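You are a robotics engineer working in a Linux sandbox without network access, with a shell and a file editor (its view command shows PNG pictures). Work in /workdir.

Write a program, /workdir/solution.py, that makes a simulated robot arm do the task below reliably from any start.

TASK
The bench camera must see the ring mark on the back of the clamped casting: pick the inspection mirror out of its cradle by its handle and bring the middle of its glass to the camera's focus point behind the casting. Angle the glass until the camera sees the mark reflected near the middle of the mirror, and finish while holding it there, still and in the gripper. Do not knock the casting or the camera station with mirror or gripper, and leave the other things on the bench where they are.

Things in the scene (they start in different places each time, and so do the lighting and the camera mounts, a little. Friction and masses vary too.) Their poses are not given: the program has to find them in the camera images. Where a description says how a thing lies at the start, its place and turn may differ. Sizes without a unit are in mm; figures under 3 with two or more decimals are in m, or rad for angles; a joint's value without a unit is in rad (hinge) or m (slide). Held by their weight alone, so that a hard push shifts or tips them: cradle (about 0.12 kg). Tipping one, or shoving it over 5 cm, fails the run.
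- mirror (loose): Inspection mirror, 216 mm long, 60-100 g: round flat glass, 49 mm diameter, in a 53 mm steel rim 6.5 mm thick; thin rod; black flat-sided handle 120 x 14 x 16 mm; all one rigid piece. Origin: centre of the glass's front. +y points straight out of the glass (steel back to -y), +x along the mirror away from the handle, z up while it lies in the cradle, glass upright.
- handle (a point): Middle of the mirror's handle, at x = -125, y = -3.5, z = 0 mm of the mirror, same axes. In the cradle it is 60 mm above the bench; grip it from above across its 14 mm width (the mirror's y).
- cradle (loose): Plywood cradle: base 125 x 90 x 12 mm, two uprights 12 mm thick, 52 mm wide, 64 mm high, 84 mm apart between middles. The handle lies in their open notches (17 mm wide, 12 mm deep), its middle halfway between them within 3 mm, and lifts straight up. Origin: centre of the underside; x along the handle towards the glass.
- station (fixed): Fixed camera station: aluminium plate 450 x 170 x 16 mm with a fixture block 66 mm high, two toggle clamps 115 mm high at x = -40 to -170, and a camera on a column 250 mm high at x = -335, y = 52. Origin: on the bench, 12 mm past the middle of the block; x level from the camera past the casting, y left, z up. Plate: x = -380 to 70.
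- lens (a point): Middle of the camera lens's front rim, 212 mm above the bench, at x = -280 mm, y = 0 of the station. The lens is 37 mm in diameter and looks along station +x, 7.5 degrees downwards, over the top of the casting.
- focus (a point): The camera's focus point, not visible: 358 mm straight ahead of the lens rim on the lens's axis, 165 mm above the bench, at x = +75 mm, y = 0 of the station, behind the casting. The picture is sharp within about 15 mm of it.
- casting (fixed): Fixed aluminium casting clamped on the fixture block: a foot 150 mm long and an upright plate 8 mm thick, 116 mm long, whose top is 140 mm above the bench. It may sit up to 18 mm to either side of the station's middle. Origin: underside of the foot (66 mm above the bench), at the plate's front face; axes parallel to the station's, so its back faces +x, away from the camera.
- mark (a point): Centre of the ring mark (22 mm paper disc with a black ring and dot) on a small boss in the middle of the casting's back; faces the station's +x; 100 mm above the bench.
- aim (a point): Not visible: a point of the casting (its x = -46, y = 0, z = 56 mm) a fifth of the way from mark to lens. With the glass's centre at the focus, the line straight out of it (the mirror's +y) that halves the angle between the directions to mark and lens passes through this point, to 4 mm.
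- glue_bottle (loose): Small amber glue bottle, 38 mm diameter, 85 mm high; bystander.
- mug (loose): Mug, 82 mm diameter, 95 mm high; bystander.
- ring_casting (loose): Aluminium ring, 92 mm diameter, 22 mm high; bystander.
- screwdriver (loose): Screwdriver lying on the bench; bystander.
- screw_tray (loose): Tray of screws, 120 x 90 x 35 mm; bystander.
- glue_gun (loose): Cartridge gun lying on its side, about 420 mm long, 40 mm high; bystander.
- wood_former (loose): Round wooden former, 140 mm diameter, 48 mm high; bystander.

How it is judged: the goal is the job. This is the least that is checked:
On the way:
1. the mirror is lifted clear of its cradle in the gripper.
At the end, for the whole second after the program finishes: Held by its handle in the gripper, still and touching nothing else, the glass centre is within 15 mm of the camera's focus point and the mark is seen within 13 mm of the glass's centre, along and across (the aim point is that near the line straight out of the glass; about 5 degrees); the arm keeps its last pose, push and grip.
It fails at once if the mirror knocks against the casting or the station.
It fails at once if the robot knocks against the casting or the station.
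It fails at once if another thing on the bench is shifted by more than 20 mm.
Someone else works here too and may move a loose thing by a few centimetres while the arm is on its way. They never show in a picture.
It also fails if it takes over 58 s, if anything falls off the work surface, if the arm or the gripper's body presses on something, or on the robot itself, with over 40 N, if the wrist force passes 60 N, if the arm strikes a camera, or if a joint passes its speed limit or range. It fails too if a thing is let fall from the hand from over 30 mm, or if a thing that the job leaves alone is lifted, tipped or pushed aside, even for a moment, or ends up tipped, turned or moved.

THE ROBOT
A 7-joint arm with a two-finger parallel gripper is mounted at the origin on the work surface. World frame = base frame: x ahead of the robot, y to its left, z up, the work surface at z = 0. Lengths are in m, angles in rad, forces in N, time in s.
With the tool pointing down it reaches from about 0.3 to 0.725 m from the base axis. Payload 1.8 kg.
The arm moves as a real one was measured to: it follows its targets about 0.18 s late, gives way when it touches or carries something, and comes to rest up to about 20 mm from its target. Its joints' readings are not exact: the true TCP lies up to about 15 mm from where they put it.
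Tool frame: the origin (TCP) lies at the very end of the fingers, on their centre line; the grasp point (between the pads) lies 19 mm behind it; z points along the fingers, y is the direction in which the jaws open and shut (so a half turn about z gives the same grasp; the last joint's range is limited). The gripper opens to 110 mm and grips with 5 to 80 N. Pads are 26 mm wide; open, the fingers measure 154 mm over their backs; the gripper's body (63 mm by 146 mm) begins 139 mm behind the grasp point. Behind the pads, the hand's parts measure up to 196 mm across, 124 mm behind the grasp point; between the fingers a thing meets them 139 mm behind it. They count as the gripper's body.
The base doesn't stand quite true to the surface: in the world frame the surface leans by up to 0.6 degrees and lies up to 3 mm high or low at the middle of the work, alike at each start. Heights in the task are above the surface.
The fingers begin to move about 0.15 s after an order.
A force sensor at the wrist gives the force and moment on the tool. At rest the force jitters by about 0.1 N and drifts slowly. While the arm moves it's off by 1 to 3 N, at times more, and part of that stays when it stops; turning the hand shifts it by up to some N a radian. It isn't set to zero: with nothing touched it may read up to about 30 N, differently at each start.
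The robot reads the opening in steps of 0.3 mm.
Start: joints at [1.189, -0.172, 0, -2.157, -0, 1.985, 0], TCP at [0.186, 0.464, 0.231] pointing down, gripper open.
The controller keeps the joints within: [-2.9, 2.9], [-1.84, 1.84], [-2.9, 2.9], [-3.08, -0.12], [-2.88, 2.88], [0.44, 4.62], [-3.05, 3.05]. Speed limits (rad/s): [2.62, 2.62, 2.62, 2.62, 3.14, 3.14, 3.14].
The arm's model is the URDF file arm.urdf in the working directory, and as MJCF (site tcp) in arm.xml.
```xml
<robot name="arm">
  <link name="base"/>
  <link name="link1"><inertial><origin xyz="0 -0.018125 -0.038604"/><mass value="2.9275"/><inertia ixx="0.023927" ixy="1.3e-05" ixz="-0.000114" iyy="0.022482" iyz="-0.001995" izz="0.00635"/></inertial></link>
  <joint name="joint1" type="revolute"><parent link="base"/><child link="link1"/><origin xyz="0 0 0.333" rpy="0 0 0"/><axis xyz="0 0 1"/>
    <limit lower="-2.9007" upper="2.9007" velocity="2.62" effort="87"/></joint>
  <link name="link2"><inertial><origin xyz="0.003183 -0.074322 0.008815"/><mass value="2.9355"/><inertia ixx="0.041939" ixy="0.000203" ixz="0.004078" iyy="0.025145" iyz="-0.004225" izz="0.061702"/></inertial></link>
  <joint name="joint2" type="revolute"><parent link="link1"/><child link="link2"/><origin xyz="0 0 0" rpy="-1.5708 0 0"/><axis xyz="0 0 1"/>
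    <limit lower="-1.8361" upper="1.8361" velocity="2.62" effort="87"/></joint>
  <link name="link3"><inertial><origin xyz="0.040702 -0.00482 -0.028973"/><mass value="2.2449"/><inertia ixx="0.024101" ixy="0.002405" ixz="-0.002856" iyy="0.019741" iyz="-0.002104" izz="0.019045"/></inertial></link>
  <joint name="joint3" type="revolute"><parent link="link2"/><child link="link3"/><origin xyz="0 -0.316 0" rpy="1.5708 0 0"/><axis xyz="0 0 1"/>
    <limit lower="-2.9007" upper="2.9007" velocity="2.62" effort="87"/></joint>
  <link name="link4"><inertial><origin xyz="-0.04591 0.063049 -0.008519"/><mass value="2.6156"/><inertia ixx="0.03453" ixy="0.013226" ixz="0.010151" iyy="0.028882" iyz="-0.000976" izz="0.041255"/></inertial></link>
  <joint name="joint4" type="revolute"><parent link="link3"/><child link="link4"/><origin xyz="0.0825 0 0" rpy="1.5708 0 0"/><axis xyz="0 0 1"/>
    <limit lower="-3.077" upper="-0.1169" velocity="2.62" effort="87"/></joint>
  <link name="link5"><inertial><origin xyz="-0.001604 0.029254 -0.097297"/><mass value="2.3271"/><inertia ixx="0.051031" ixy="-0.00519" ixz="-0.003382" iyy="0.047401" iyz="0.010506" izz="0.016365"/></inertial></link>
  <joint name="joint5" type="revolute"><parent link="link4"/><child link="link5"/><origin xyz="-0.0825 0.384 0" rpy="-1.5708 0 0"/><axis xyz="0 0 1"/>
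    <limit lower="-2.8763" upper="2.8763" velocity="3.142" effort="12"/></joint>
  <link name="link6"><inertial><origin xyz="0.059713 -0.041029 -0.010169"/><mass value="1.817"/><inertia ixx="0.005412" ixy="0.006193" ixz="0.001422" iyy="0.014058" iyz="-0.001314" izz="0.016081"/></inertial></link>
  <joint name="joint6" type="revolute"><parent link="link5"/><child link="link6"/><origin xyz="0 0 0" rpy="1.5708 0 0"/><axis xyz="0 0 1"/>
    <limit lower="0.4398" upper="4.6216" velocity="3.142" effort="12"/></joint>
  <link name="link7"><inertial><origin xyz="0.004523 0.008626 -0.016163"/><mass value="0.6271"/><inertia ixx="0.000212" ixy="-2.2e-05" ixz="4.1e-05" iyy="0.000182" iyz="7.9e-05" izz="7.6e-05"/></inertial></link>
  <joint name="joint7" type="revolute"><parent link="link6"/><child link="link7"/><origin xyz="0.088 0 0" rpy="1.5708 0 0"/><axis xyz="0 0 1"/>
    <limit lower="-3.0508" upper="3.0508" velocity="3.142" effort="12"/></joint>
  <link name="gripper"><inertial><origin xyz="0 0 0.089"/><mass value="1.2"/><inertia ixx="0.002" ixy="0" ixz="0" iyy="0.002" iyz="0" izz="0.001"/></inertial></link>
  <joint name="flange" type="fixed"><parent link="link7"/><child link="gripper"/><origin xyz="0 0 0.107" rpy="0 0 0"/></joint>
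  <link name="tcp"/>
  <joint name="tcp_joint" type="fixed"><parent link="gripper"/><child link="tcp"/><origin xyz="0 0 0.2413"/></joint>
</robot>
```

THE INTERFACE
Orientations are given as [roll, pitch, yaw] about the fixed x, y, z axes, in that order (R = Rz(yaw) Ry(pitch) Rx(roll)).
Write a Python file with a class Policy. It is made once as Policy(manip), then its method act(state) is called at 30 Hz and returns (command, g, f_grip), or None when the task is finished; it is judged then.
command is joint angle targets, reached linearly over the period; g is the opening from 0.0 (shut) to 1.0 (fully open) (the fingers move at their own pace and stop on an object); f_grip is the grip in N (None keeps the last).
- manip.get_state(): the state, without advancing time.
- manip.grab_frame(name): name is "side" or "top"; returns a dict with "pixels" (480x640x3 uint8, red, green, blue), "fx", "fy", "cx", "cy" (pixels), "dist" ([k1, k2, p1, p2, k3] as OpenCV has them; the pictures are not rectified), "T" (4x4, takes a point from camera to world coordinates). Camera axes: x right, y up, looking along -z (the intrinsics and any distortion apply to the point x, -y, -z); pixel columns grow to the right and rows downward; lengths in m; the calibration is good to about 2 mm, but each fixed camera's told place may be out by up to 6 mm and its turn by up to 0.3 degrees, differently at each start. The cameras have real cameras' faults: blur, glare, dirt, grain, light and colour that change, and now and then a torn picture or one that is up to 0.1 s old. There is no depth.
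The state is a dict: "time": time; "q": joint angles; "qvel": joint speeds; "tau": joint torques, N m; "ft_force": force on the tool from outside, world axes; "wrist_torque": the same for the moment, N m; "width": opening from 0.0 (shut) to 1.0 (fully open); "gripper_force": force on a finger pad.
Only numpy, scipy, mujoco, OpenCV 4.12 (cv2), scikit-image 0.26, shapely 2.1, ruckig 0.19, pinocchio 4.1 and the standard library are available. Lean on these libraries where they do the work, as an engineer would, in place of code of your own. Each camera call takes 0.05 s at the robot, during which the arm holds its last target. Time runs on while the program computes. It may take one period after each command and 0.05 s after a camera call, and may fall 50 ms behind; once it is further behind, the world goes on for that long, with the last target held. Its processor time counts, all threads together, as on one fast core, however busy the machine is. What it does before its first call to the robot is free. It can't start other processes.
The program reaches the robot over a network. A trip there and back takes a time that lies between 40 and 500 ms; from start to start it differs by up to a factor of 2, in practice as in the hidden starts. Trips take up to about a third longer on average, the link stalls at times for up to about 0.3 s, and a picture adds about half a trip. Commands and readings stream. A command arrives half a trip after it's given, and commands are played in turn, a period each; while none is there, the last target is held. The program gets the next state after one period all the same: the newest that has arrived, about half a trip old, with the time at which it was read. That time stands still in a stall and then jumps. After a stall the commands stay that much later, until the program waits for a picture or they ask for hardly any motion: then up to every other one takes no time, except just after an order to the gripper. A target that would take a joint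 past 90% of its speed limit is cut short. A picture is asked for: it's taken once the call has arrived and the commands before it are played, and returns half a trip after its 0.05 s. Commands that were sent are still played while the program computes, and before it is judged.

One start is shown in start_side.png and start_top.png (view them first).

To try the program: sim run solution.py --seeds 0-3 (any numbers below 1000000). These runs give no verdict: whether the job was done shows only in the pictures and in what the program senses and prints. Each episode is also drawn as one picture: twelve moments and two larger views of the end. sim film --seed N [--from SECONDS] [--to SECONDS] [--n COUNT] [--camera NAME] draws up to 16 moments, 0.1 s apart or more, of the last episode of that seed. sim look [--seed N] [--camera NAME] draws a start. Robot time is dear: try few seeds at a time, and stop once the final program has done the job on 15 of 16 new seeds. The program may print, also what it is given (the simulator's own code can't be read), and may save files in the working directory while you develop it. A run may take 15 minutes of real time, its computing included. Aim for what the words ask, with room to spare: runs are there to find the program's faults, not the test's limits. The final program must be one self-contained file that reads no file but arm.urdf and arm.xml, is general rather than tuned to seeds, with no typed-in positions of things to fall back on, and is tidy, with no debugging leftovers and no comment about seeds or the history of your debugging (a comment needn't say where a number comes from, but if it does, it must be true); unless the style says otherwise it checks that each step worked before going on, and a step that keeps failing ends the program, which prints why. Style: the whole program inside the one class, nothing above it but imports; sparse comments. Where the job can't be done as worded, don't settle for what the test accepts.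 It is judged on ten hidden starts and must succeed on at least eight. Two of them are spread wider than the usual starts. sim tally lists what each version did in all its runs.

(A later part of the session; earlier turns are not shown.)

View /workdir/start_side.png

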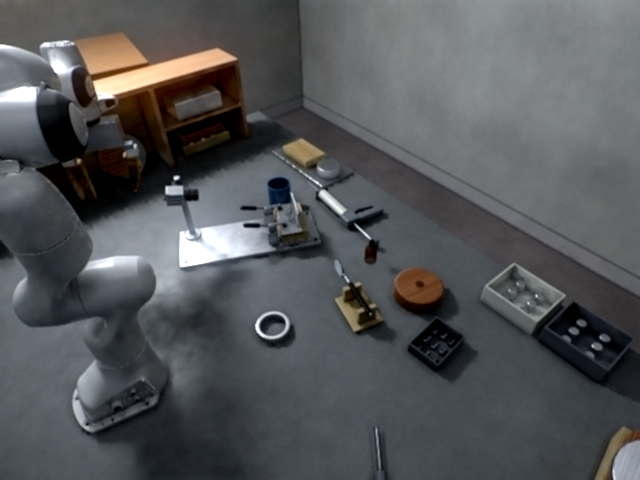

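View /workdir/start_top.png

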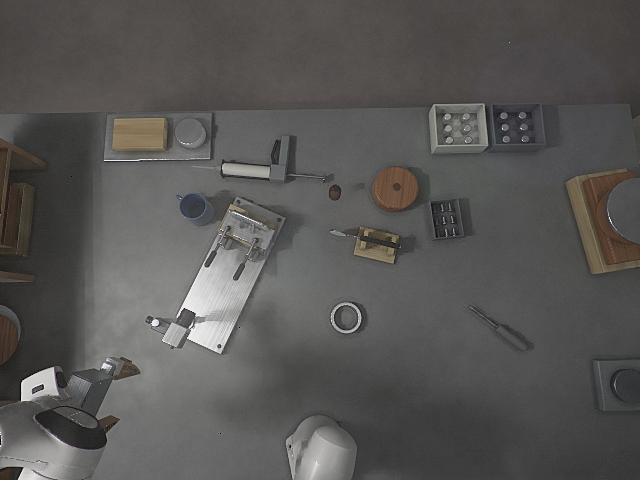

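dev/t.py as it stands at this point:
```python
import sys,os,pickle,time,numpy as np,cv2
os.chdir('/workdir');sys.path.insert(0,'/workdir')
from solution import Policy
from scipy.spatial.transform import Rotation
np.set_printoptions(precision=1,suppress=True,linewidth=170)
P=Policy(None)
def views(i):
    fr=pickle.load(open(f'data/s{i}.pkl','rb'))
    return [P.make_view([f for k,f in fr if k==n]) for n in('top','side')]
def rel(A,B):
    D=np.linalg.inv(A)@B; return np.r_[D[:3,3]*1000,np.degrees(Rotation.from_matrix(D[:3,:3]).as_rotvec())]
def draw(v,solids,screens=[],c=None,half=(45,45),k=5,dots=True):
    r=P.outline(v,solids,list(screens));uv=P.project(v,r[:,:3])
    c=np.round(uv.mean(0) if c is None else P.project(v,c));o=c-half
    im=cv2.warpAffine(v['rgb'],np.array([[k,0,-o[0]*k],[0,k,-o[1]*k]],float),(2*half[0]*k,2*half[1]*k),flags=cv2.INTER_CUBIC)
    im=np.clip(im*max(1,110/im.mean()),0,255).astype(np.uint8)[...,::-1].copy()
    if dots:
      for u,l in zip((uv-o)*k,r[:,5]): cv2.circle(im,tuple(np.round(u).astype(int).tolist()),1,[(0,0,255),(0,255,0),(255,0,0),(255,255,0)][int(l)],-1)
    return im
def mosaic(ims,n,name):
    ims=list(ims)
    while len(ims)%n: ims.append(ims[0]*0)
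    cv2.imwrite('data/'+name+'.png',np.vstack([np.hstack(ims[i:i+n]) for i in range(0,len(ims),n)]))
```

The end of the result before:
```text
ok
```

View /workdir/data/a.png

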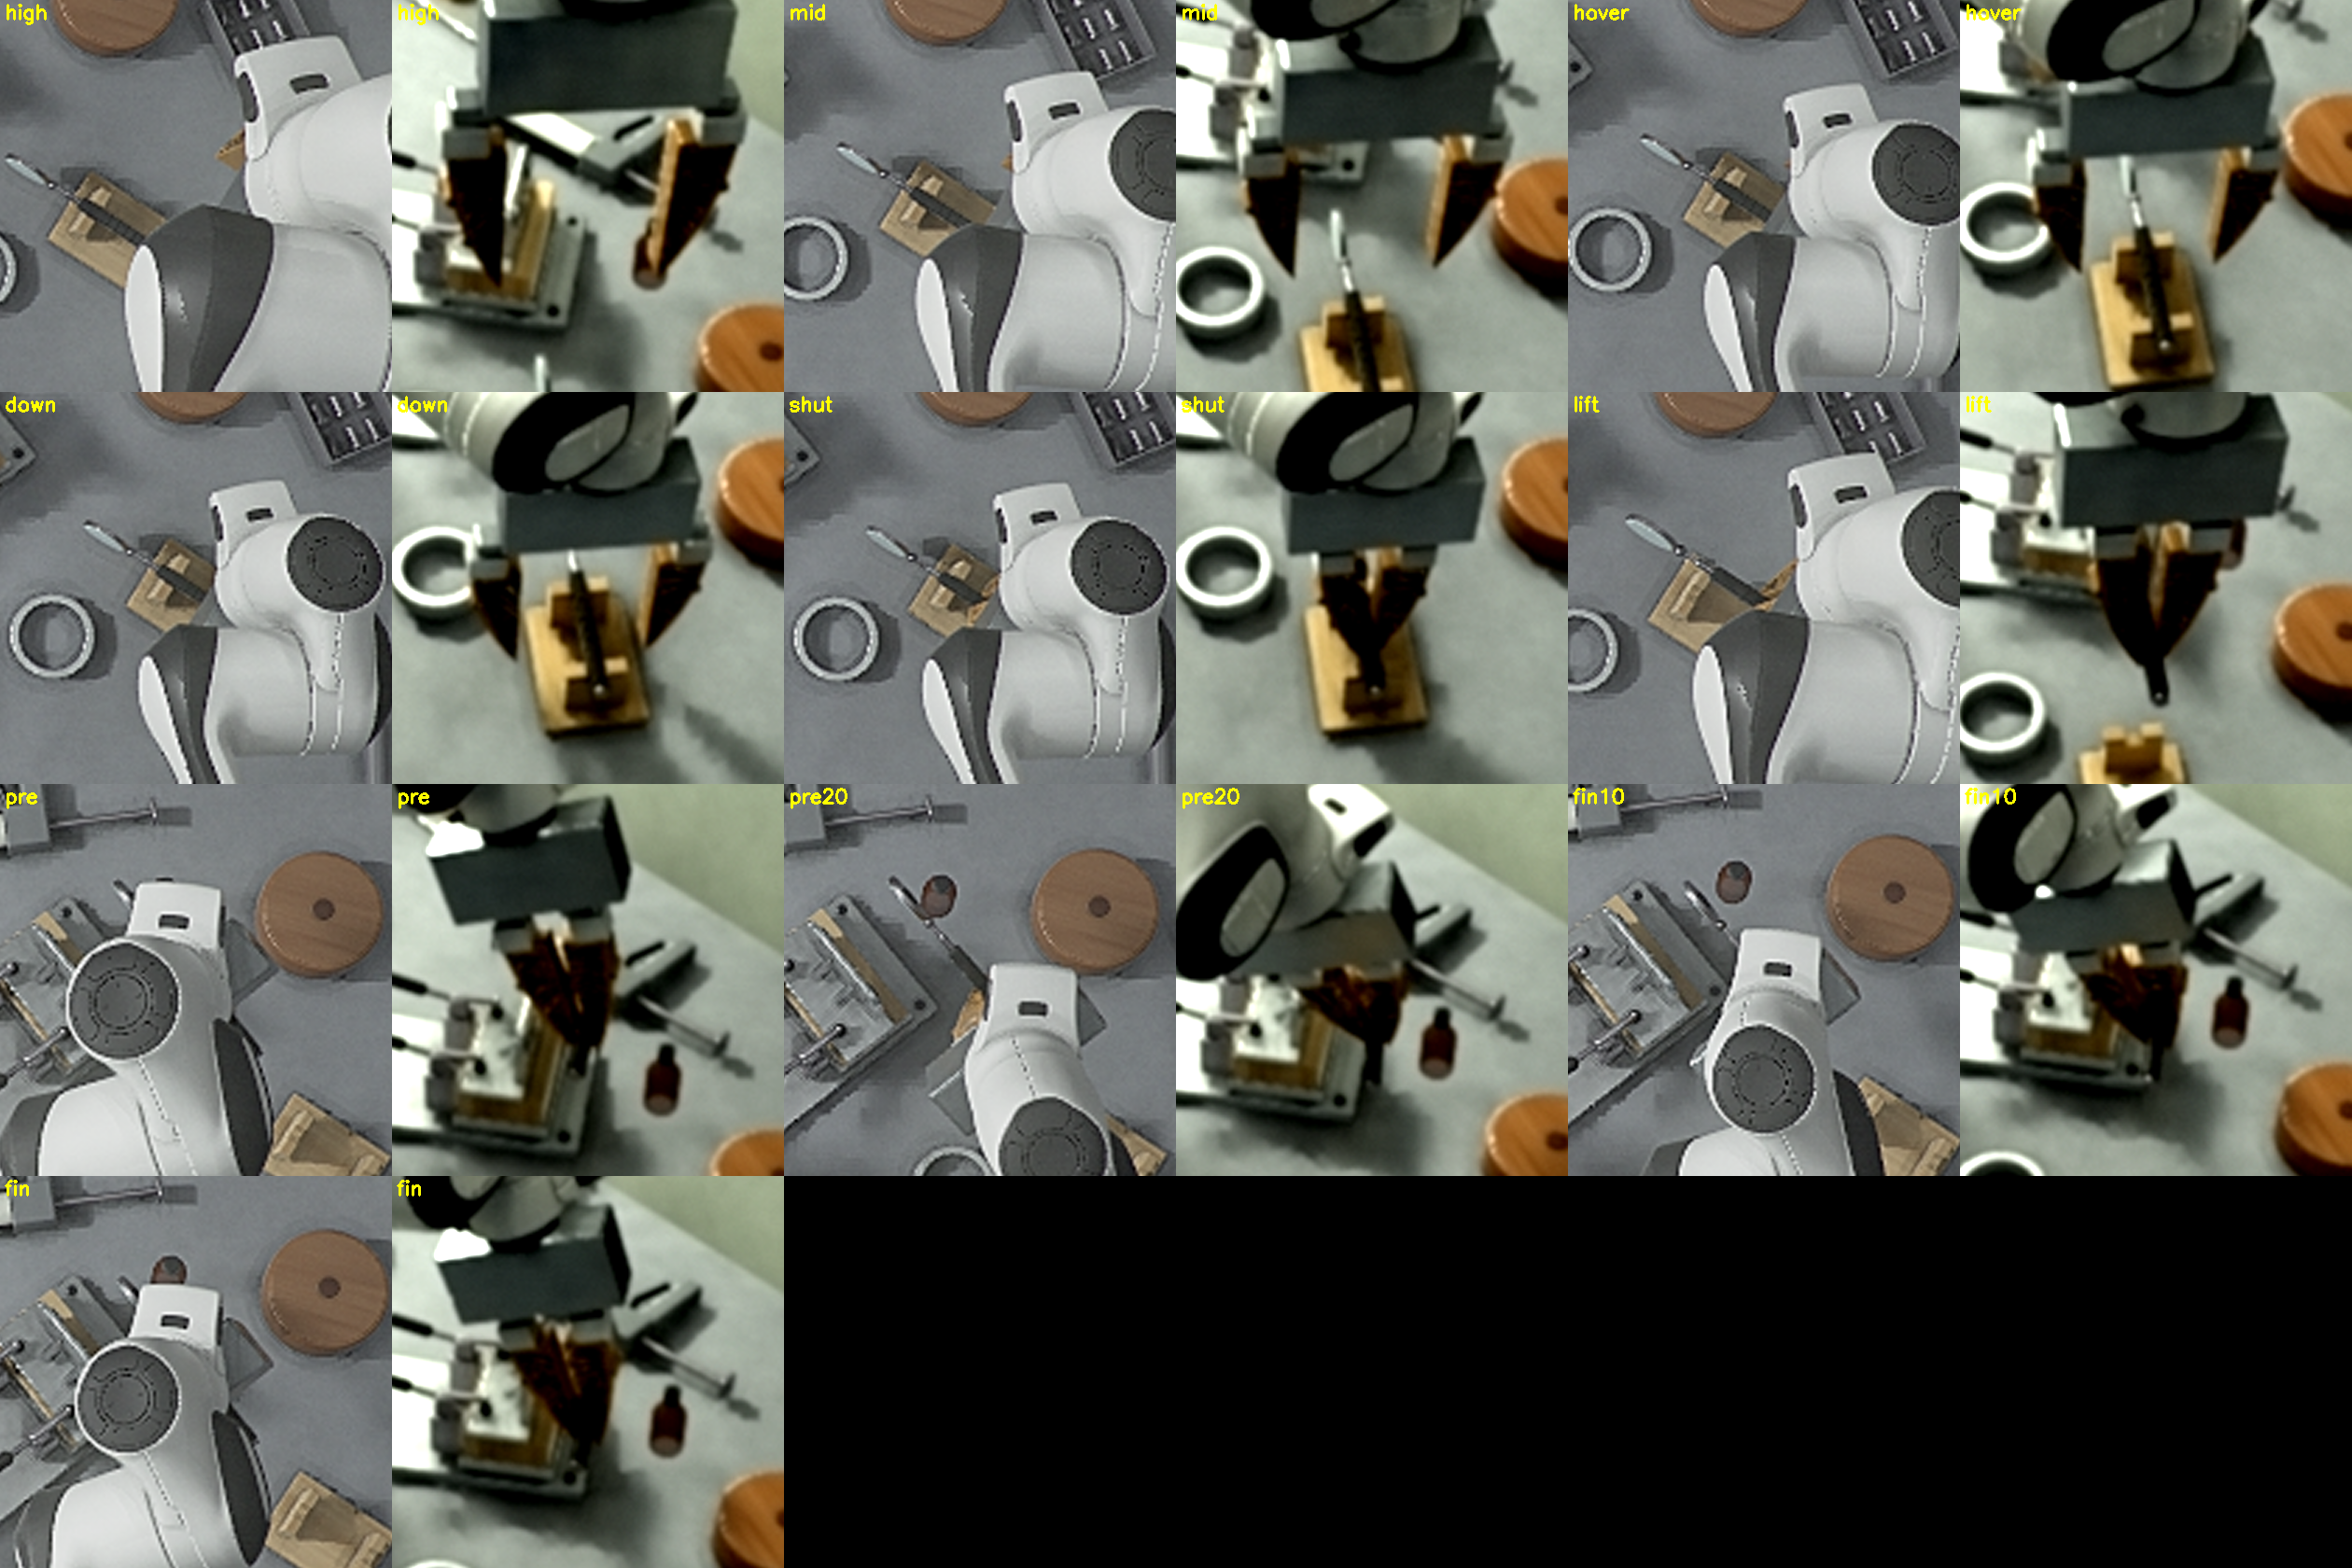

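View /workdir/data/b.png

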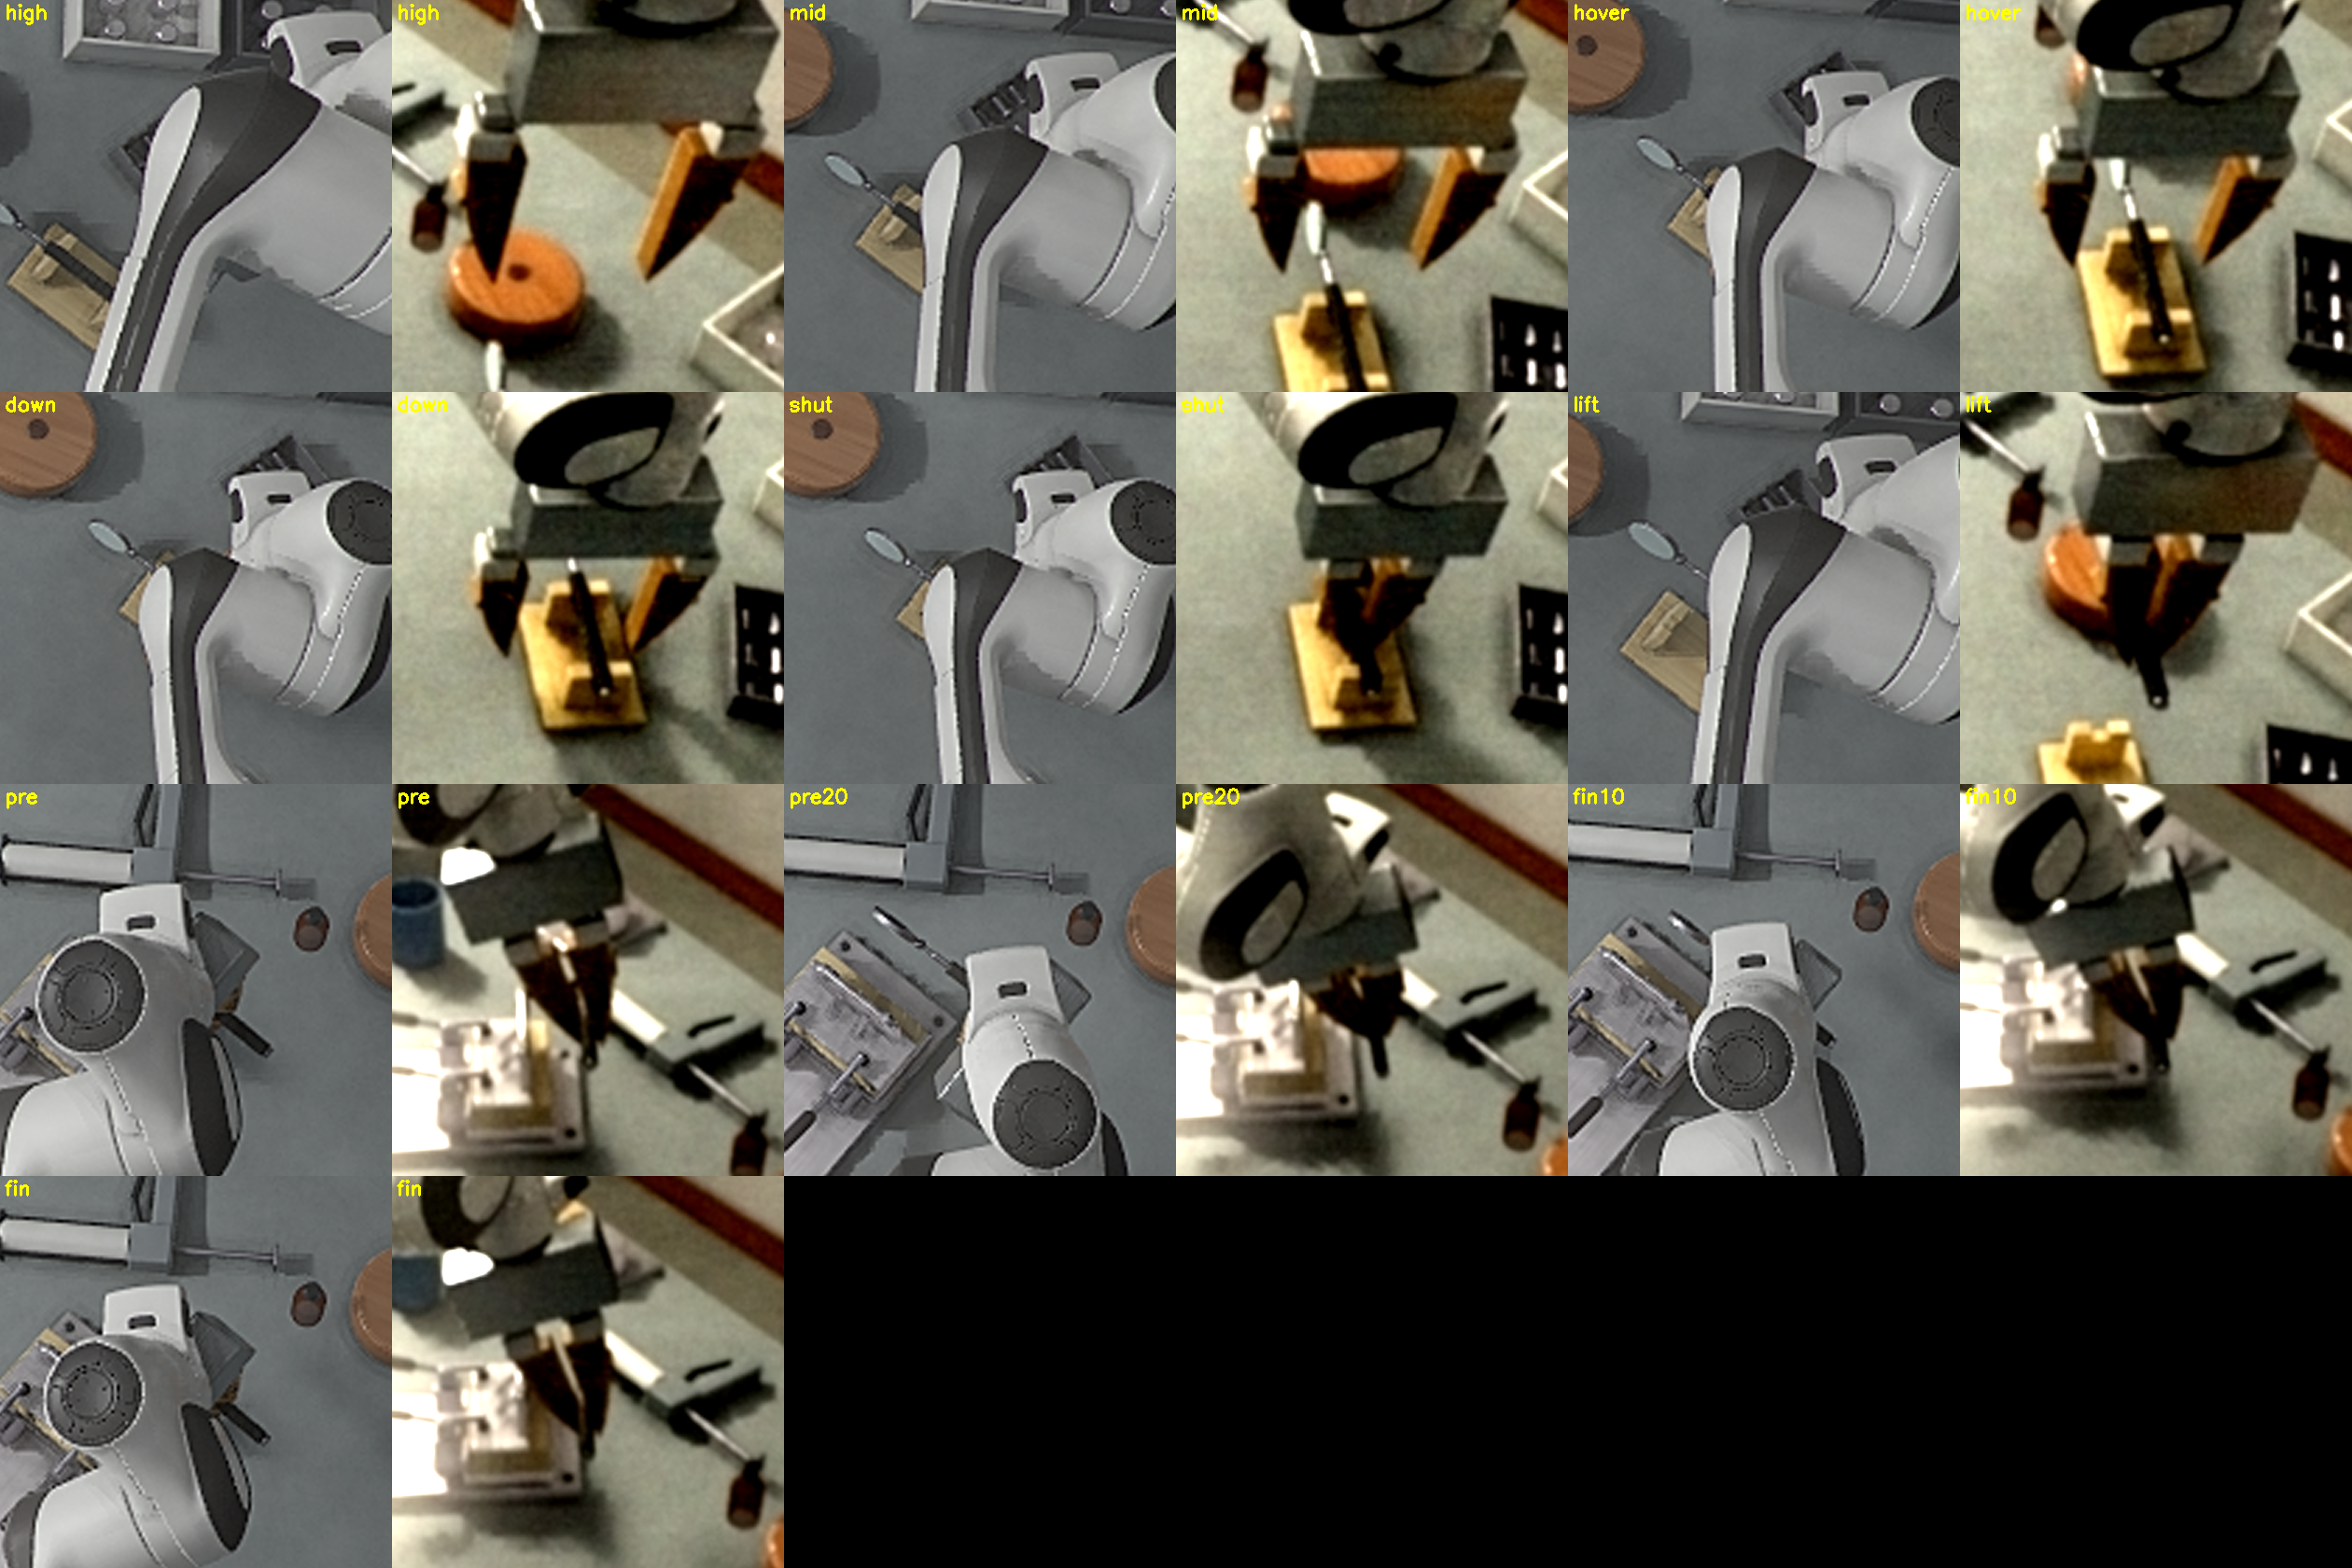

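```bash
cd /workdir; cat > dev/d.py <<'E'
from t import *
for e in(67,1447):
    D=pickle.load(open(f'data/e_{e}.pkl','rb'));L=D['log']
    t=np.array([l[0]['time'] for l in L]);q=np.array([l[0]['q'] for l in L]);v=np.array([l[0]['qvel'] for l in L]);d=np.array([l[1] for l in L]);c=d+np.array([l[2] for l in L])
    for j in range(7):
        best=[]
        for k in range(3,14):
            m=abs(v[k:,j])>.01;E=(c[:-k,j]-q[k:,j])[m];A=np.c_[np.sign(v[k:,j]),v[k:,j],np.ones(len(q)-k)][m]
            w=np.ones(len(E))
            for _ in range(10):
                x=np.linalg.lstsq(A*w[:,None],E*w,rcond=None)[0];w=1/np.sqrt(abs(A@x-E)+.001)
            best.append((np.median(abs(A@x-E))*1000,k,x*1000))
        print(j,min(best,key=lambda b:b[0]))
    sh={n:s['time'] for n,_,s in D['shots']}
    for i in np.flatnonzero((t>sh['down']+.8)&(t<sh['shut']+1.7))[::3]:
        print(round(t[i],2),rel(D['C'],P.fk(q[i])@P.pose(rotvec=(np.pi,0,0))),(L[i][0]['ft_force']-L[0][0]['ft_force'])@D['C'][:3,:3],round(L[i][0]['width']*110,1),round(L[i][0]['gripper_force'],1))
    print('vmax',abs(v).max(0),abs(np.diff(d,axis=0)).max(0)*30)
    for n,_,s in D['shots']: print(n,np.degrees(s['q']))
A=[]
for e in(67,1447):
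    D=pickle.load(open(f'data/e_{e}.pkl','rb'))
    for name,fr,st in D['shots']:
        if name not in('high','mid','lift'):continue
        v=P.make_view([f for k,f in fr if k=='side']);T=P.fk(st['q'])
        Y,Z=np.meshgrid(np.arange(-130,130,.5),np.arange(-250,30,.5))
        u=np.float32(P.project(v,P.apply(T,np.stack([Y*0-13,Y,Z],-1)/1000)))
        o=(255*(cv2.remap(v['rgb'],u,None,cv2.INTER_CUBIC).clip(0,200)/200)**.6).astype(np.uint8)[...,::-1].copy()
        for y in range(-120,130,20):
            for z in range(-240,30,20): cv2.circle(o,((y+130)*2,(z+250)*2),3 if y%100==0 and z%100==0 else 1,(0,255,0),-1)
        A.append(o)
mosaic(A,3,'a')
E
cd dev; python d.py
```

View /workdir/data/a.png

```text
0 (np.float64(4.377799073517279), 13, array([ 15.4, -74.7,  -0.2]))
1 (np.float64(4.283752251959955), 13, array([ 20. ,  12. , -11.7]))
2 (np.float64(3.6370494945489726), 13, array([ 13.5, -59.2,   5.2]))
3 (np.float64(4.070743857984833), 12, array([10.7, 19.4,  6.3]))
4 (np.float64(3.6826733320927256), 9, array([26. , 54.5,  0.1]))
5 (np.float64(2.535459797098294), 10, array([18.2, 63.2, -2.1]))
6 (np.float64(5.12106123577538), 10, array([18.9, 52.5,  1.1]))
23.1 [ 0.7 -0.3 40.6  0.   0.   0. ] [-0.3 -0.1  0. ] 40.8 0.0
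23.2 [ 0.7 -0.3 40.6  0.   0.   0. ] [-0.2 -0.3 -0.1] 36.7 0.0
23.3 [ 0.7 -0.3 40.6  0.   0.   0. ] [-0.2 -0.4 -0.1] 32.9 0.0
23.41 [ 0.7 -0.3 40.6  0.   0.   0. ] [-0.2 -0.2 -0. ] 28.7 0.0
23.48 [ 0.7 -0.4 40.6  0.   0.   0. ] [-0.  -0.4 -0.2] 25.7 0.1
23.61 [ 0.8 -0.8 40.7 -0.1 -0.   0. ] [-0.2 -0.6 -0.3] 20.8 0.1
23.7 [ 0.8 -1.  40.8 -0.1 -0.   0. ] [-0.1 -1.  -0.6] 17.2 0.3
23.78 [ 0.9 -1.2 40.8 -0.1 -0.   0. ] [-0.1 -0.2 -0.1] 14.2 0.1
23.9 [ 0.9 -1.3 40.8 -0.1 -0.   0. ] [-0.2 -0.1  1.2] 11.5 50.0
24.01 [ 0.9 -1.3 40.8 -0.1 -0.   0. ] [-0.2  0.   1.2] 11.5 50.0
24.08 [ 0.9 -1.3 40.8 -0.1 -0.   0. ] [-0.2 -0.   1.2] 11.5 50.0
24.2 [ 0.9 -1.3 40.8 -0.1 -0.   0. ] [-0.3 -0.1  1.1] 11.5 50.0
24.31 [ 0.9 -1.3 40.8 -0.1 -0.   0. ] [-0.4 -0.   1. ] 11.5 50.0
24.4 [ 0.9 -1.3 40.8 -0.1 -0.   0. ] [-0.4  0.1  1.1] 11.5 50.0
25.62 [ 0.9 -1.3 40.8 -0.1 -0.   0. ] [-0.3  0.   1. ] 11.5 50.0
25.7 [ 0.9 -1.3 40.8 -0.1 -0.   0. ] [-0.4  0.1  1.1] 11.5 50.0
25.82 [ 0.9 -1.3 40.8 -0.1 -0.   0. ] [-0.4  0.   1. ] 11.5 50.0
25.91 [ 0.9 -1.3 40.8 -0.1 -0.   0. ] [-0.3 -0.   1.2] 11.5 50.0
26.01 [ 0.9 -1.3 40.8 -0.1 -0.   0. ] [-0.4  0.   1. ] 11.5 50.0
26.12 [ 1.2 -1.4 41.1 -0.2 -0.   0.1] [-0.   0.3 -1.5] 11.5 50.0
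26.21 [ 2.2 -2.8 43.6 -0.4 -0.1  0.2] [-0.  -0.1 -2.2] 11.5 50.0
26.32 [ 3.8 -6.2 51.4 -1.1 -0.2  0.2] [ 0.2 -0.9 -2. ] 11.5 50.0
26.41 [ 5.  -7.4 61.5 -1.5 -0.4 -0.1] [ 0.3 -0.7 -1.9] 11.5 50.0
26.51 [ 5.4 -8.2 76.1 -1.6 -0.5 -0.5] [-0.4  0.4 -1.5] 11.5 50.0
26.61 [ 5.3 -9.2 92.7 -1.8 -0.6 -0.8] [-0.3 -0.6 -1.4] 11.5 50.0
26.71 [  4.7 -10.  110.8  -1.8  -0.7  -1. ] [ 0.2 -0.1 -0.8] 11.5 50.0
26.79 [  4.  -10.6 126.6  -1.9  -0.7  -1.1] [-0.1 -0.6 -1.4] 11.5 50.0
26.9 [  3.1 -11.3 146.9  -2.   -0.7  -1.2] [-0.1 -0.3 -1.4] 11.5 50.0
27.0 [  2.3 -11.8 164.4  -2.1  -0.6  -1.2] [-0.2 -0.8 -0.9] 11.5 50.0
27.12 [  1.5 -12.3 182.1  -2.1  -0.6  -1.3] [-0.1 -0.3 -0.5] 11.5 50.0
vmax [0.5 0.9 0.9 0.6 0.7 0.6 0.9] [0.5 0.9 0.9 0.7 0.7 0.7 0.9]
start [  68.1   -9.5   -0.  -123.6   -0.   113.7    0. ]
high [  56.5  -37.   -67.3 -105.   -33.7   88.9  -64.2]
mid [  57.6  -40.3  -78.4 -122.6  -41.4  107.6  -60. ]
hover [  62.4  -41.3  -88.7 -128.   -47.2  117.2  -57.2]
h2 [  62.4  -41.3  -88.7 -128.   -47.2  117.2  -57.2]
down [  69.   -41.9  -98.9 -129.6  -52.4  123.6  -54.8]
shut [  69.   -41.9  -98.9 -129.6  -52.5  123.7  -54.7]
lift [  55.8  -39.4  -73.9 -119.   -38.8  102.6  -61.4]
pre [  66.7  -17.8  -70.3 -126.1  -40.   127.2  -21.4]
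pre20 [  63.   -30.3  -80.2 -138.6  -49.2  152.9  -25.4]
fin10 [  73.   -19.5  -86.3 -136.6  -46.7  149.6  -20.1]
fin [  78.4  -14.2  -85.2 -130.4  -41.3  136.5  -19.1]
0 (np.float64(9.409570783660486), 8, array([ 10.4, 241.3,  -1.3]))
1 (np.float64(10.133749589041543), 11, array([ 11.2, 149.2,  -5.3]))
2 (np.float64(13.379605440613686), 12, array([ -4.6, 174.7,  -3.1]))
3 (np.float64(13.909895129842926), 10, array([  9.4, 180.8,  10.2]))
4 (np.float64(1.8708031870915964), 8, array([ 16.5, 180. ,  -1.7]))
5 (np.float64(3.6798596814878826), 11, array([23. , 52.7,  0.1]))
6 (np.float64(4.776431808934837), 9, array([ 15.5, 161. ,  -2.3]))
23.75 [ 2.4 -1.5 38.7  0.  -0.4 -0. ] [0.3 0.  0.3] 41.9 0.1
23.86 [ 2.5 -1.9 38.8 -0.  -0.4 -0. ] [0.3 0.1 0.3] 37.5 0.0
23.95 [ 2.5 -2.1 38.9 -0.1 -0.4 -0. ] [ 0.2 -0.2  0.3] 33.9 0.1
24.05 [ 2.5 -2.3 38.9 -0.1 -0.4 -0. ] [ 0.3 -0.2  0.2] 30.1 0.1
24.15 [ 2.6 -2.4 38.9 -0.1 -0.4  0. ] [ 0.1 -0.1  0.3] 26.0 0.1
24.25 [ 2.6 -2.5 38.9 -0.1 -0.4  0. ] [ 0.1 -0.4  0.3] 22.2 0.1
24.33 [ 2.6 -2.5 38.9 -0.2 -0.4  0. ] [ 0.1  0.2 -0.2] 18.9 0.4
24.46 [ 2.6 -2.6 38.8 -0.2 -0.4  0. ] [ 0.4  0.2 -0.1] 14.2 0.1
24.56 [ 2.6 -2.6 38.9 -0.2 -0.4  0. ] [ 0.3  0.1 -0.2] 11.5 50.0
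24.64 [ 2.6 -2.6 38.9 -0.2 -0.4  0. ] [ 0.3 -0.1  0.2] 11.5 50.0
24.76 [ 2.6 -2.6 38.9 -0.2 -0.4  0. ] [ 0.4 -0.2  0.1] 11.5 50.0
24.84 [ 2.6 -2.6 38.9 -0.2 -0.4  0. ] [ 0.3 -0.1  0.1] 11.5 50.0
24.95 [ 2.6 -2.6 38.9 -0.2 -0.4  0. ] [ 0.3 -0.  -0. ] 11.5 50.0
25.04 [ 2.6 -2.6 38.9 -0.2 -0.4  0. ] [ 0.2 -0.1  0.2] 11.5 50.0
26.33 [ 2.6 -2.6 38.9 -0.2 -0.4  0. ] [ 0.2 -0.1 -0. ] 11.5 50.0
26.47 [ 2.6 -2.6 38.9 -0.2 -0.4  0. ] [ 0.3 -0.1  0.1] 11.5 50.0
26.54 [ 2.6 -2.6 38.9 -0.2 -0.4  0. ] [0.2 0.1 0. ] 11.5 50.0
26.66 [ 2.6 -2.6 38.9 -0.2 -0.4  0. ] [ 0.4 -0.1 -0. ] 11.5 50.0
26.77 [ 2.6 -2.7 39.  -0.2 -0.4  0. ] [ 0.4 -0.1 -0.9] 11.5 50.0
26.85 [ 2.4 -2.9 39.6 -0.2 -0.4  0. ] [ 0.5  0.4 -1.2] 11.5 50.0
26.97 [ 1.3 -4.2 42.8 -0.5 -0.2  0. ] [ 0.6  0.2 -1.2] 11.5 50.0
27.06 [-0.3 -6.5 48.4 -0.9  0.2  0. ] [ 0.4  0.8 -1.4] 11.5 50.0
27.15 [-1.4 -9.  57.  -1.5  0.6  0.1] [ 0.6  0.7 -1.5] 11.5 50.0
27.26 [ -1.6 -10.3  71.7  -1.7   1.   -0. ] [ 0.3  0.1 -1. ] 11.5 50.0
27.36 [ -1.6 -10.6  88.9  -1.8   1.2  -0.4] [ 1.   0.1 -1.7] 11.5 50.0
27.45 [ -2.  -10.7 106.5  -1.9   1.4  -0.8] [ 0.2 -0.2 -1.4] 11.5 50.0
27.54 [ -2.6 -10.7 124.8  -1.9   1.6  -1. ] [ 0.5  0.3 -0.7] 11.5 50.0
27.67 [ -3.6 -10.4 149.1  -1.9   1.8  -1.1] [-0.1  0.4 -1.1] 11.5 50.0
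27.76 [ -4.6  -9.9 165.4  -2.    1.9  -1.2] [-0.1  0.5 -0.5] 11.5 50.0
27.87 [ -6.1  -9.3 182.3  -2.    1.9  -1.3] [-0.2  0.2  0.3] 11.5 50.0
vmax [2.  1.1 2.3 1.7 0.8 0.9 1.3] [4.9 1.7 5.7 1.7 1.6 0.7 1.7]
start [  68.1   -9.5   -0.  -123.6   -0.   113.7   -0. ]
high [ 119.8  -44.6 -122.7  -45.3  -37.3   76.6  -78.6]
mid [ 105.5  -43.5 -120.6  -77.1  -37.3  100.4  -72.3]
hover [ 104.5  -47.2 -123.1  -83.9  -40.5  109.2  -69.9]
h2 [ 104.5  -47.2 -123.1  -83.9  -40.5  109.2  -69.9]
down [ 106.   -51.9 -126.   -85.1  -43.7  114.3  -68.5]
shut [ 106.   -51.9 -126.1  -85.2  -43.8  114.5  -68.4]
lift [ 107.1  -42.  -120.4  -72.   -35.8   95.2  -73.8]
pre [  89.8   -5.4  -84.2 -121.9  -24.4  133.9  -35.7]
pre20 [  86.1  -21.5  -89.5 -133.9  -30.3  157.5  -42. ]
fin10 [ 105.8  -13.6 -106.2 -131.3  -33.9  153.2  -32.6]
fin [ 114.4  -11.2 -109.  -124.8  -35.9  138.7  -26.4]
```

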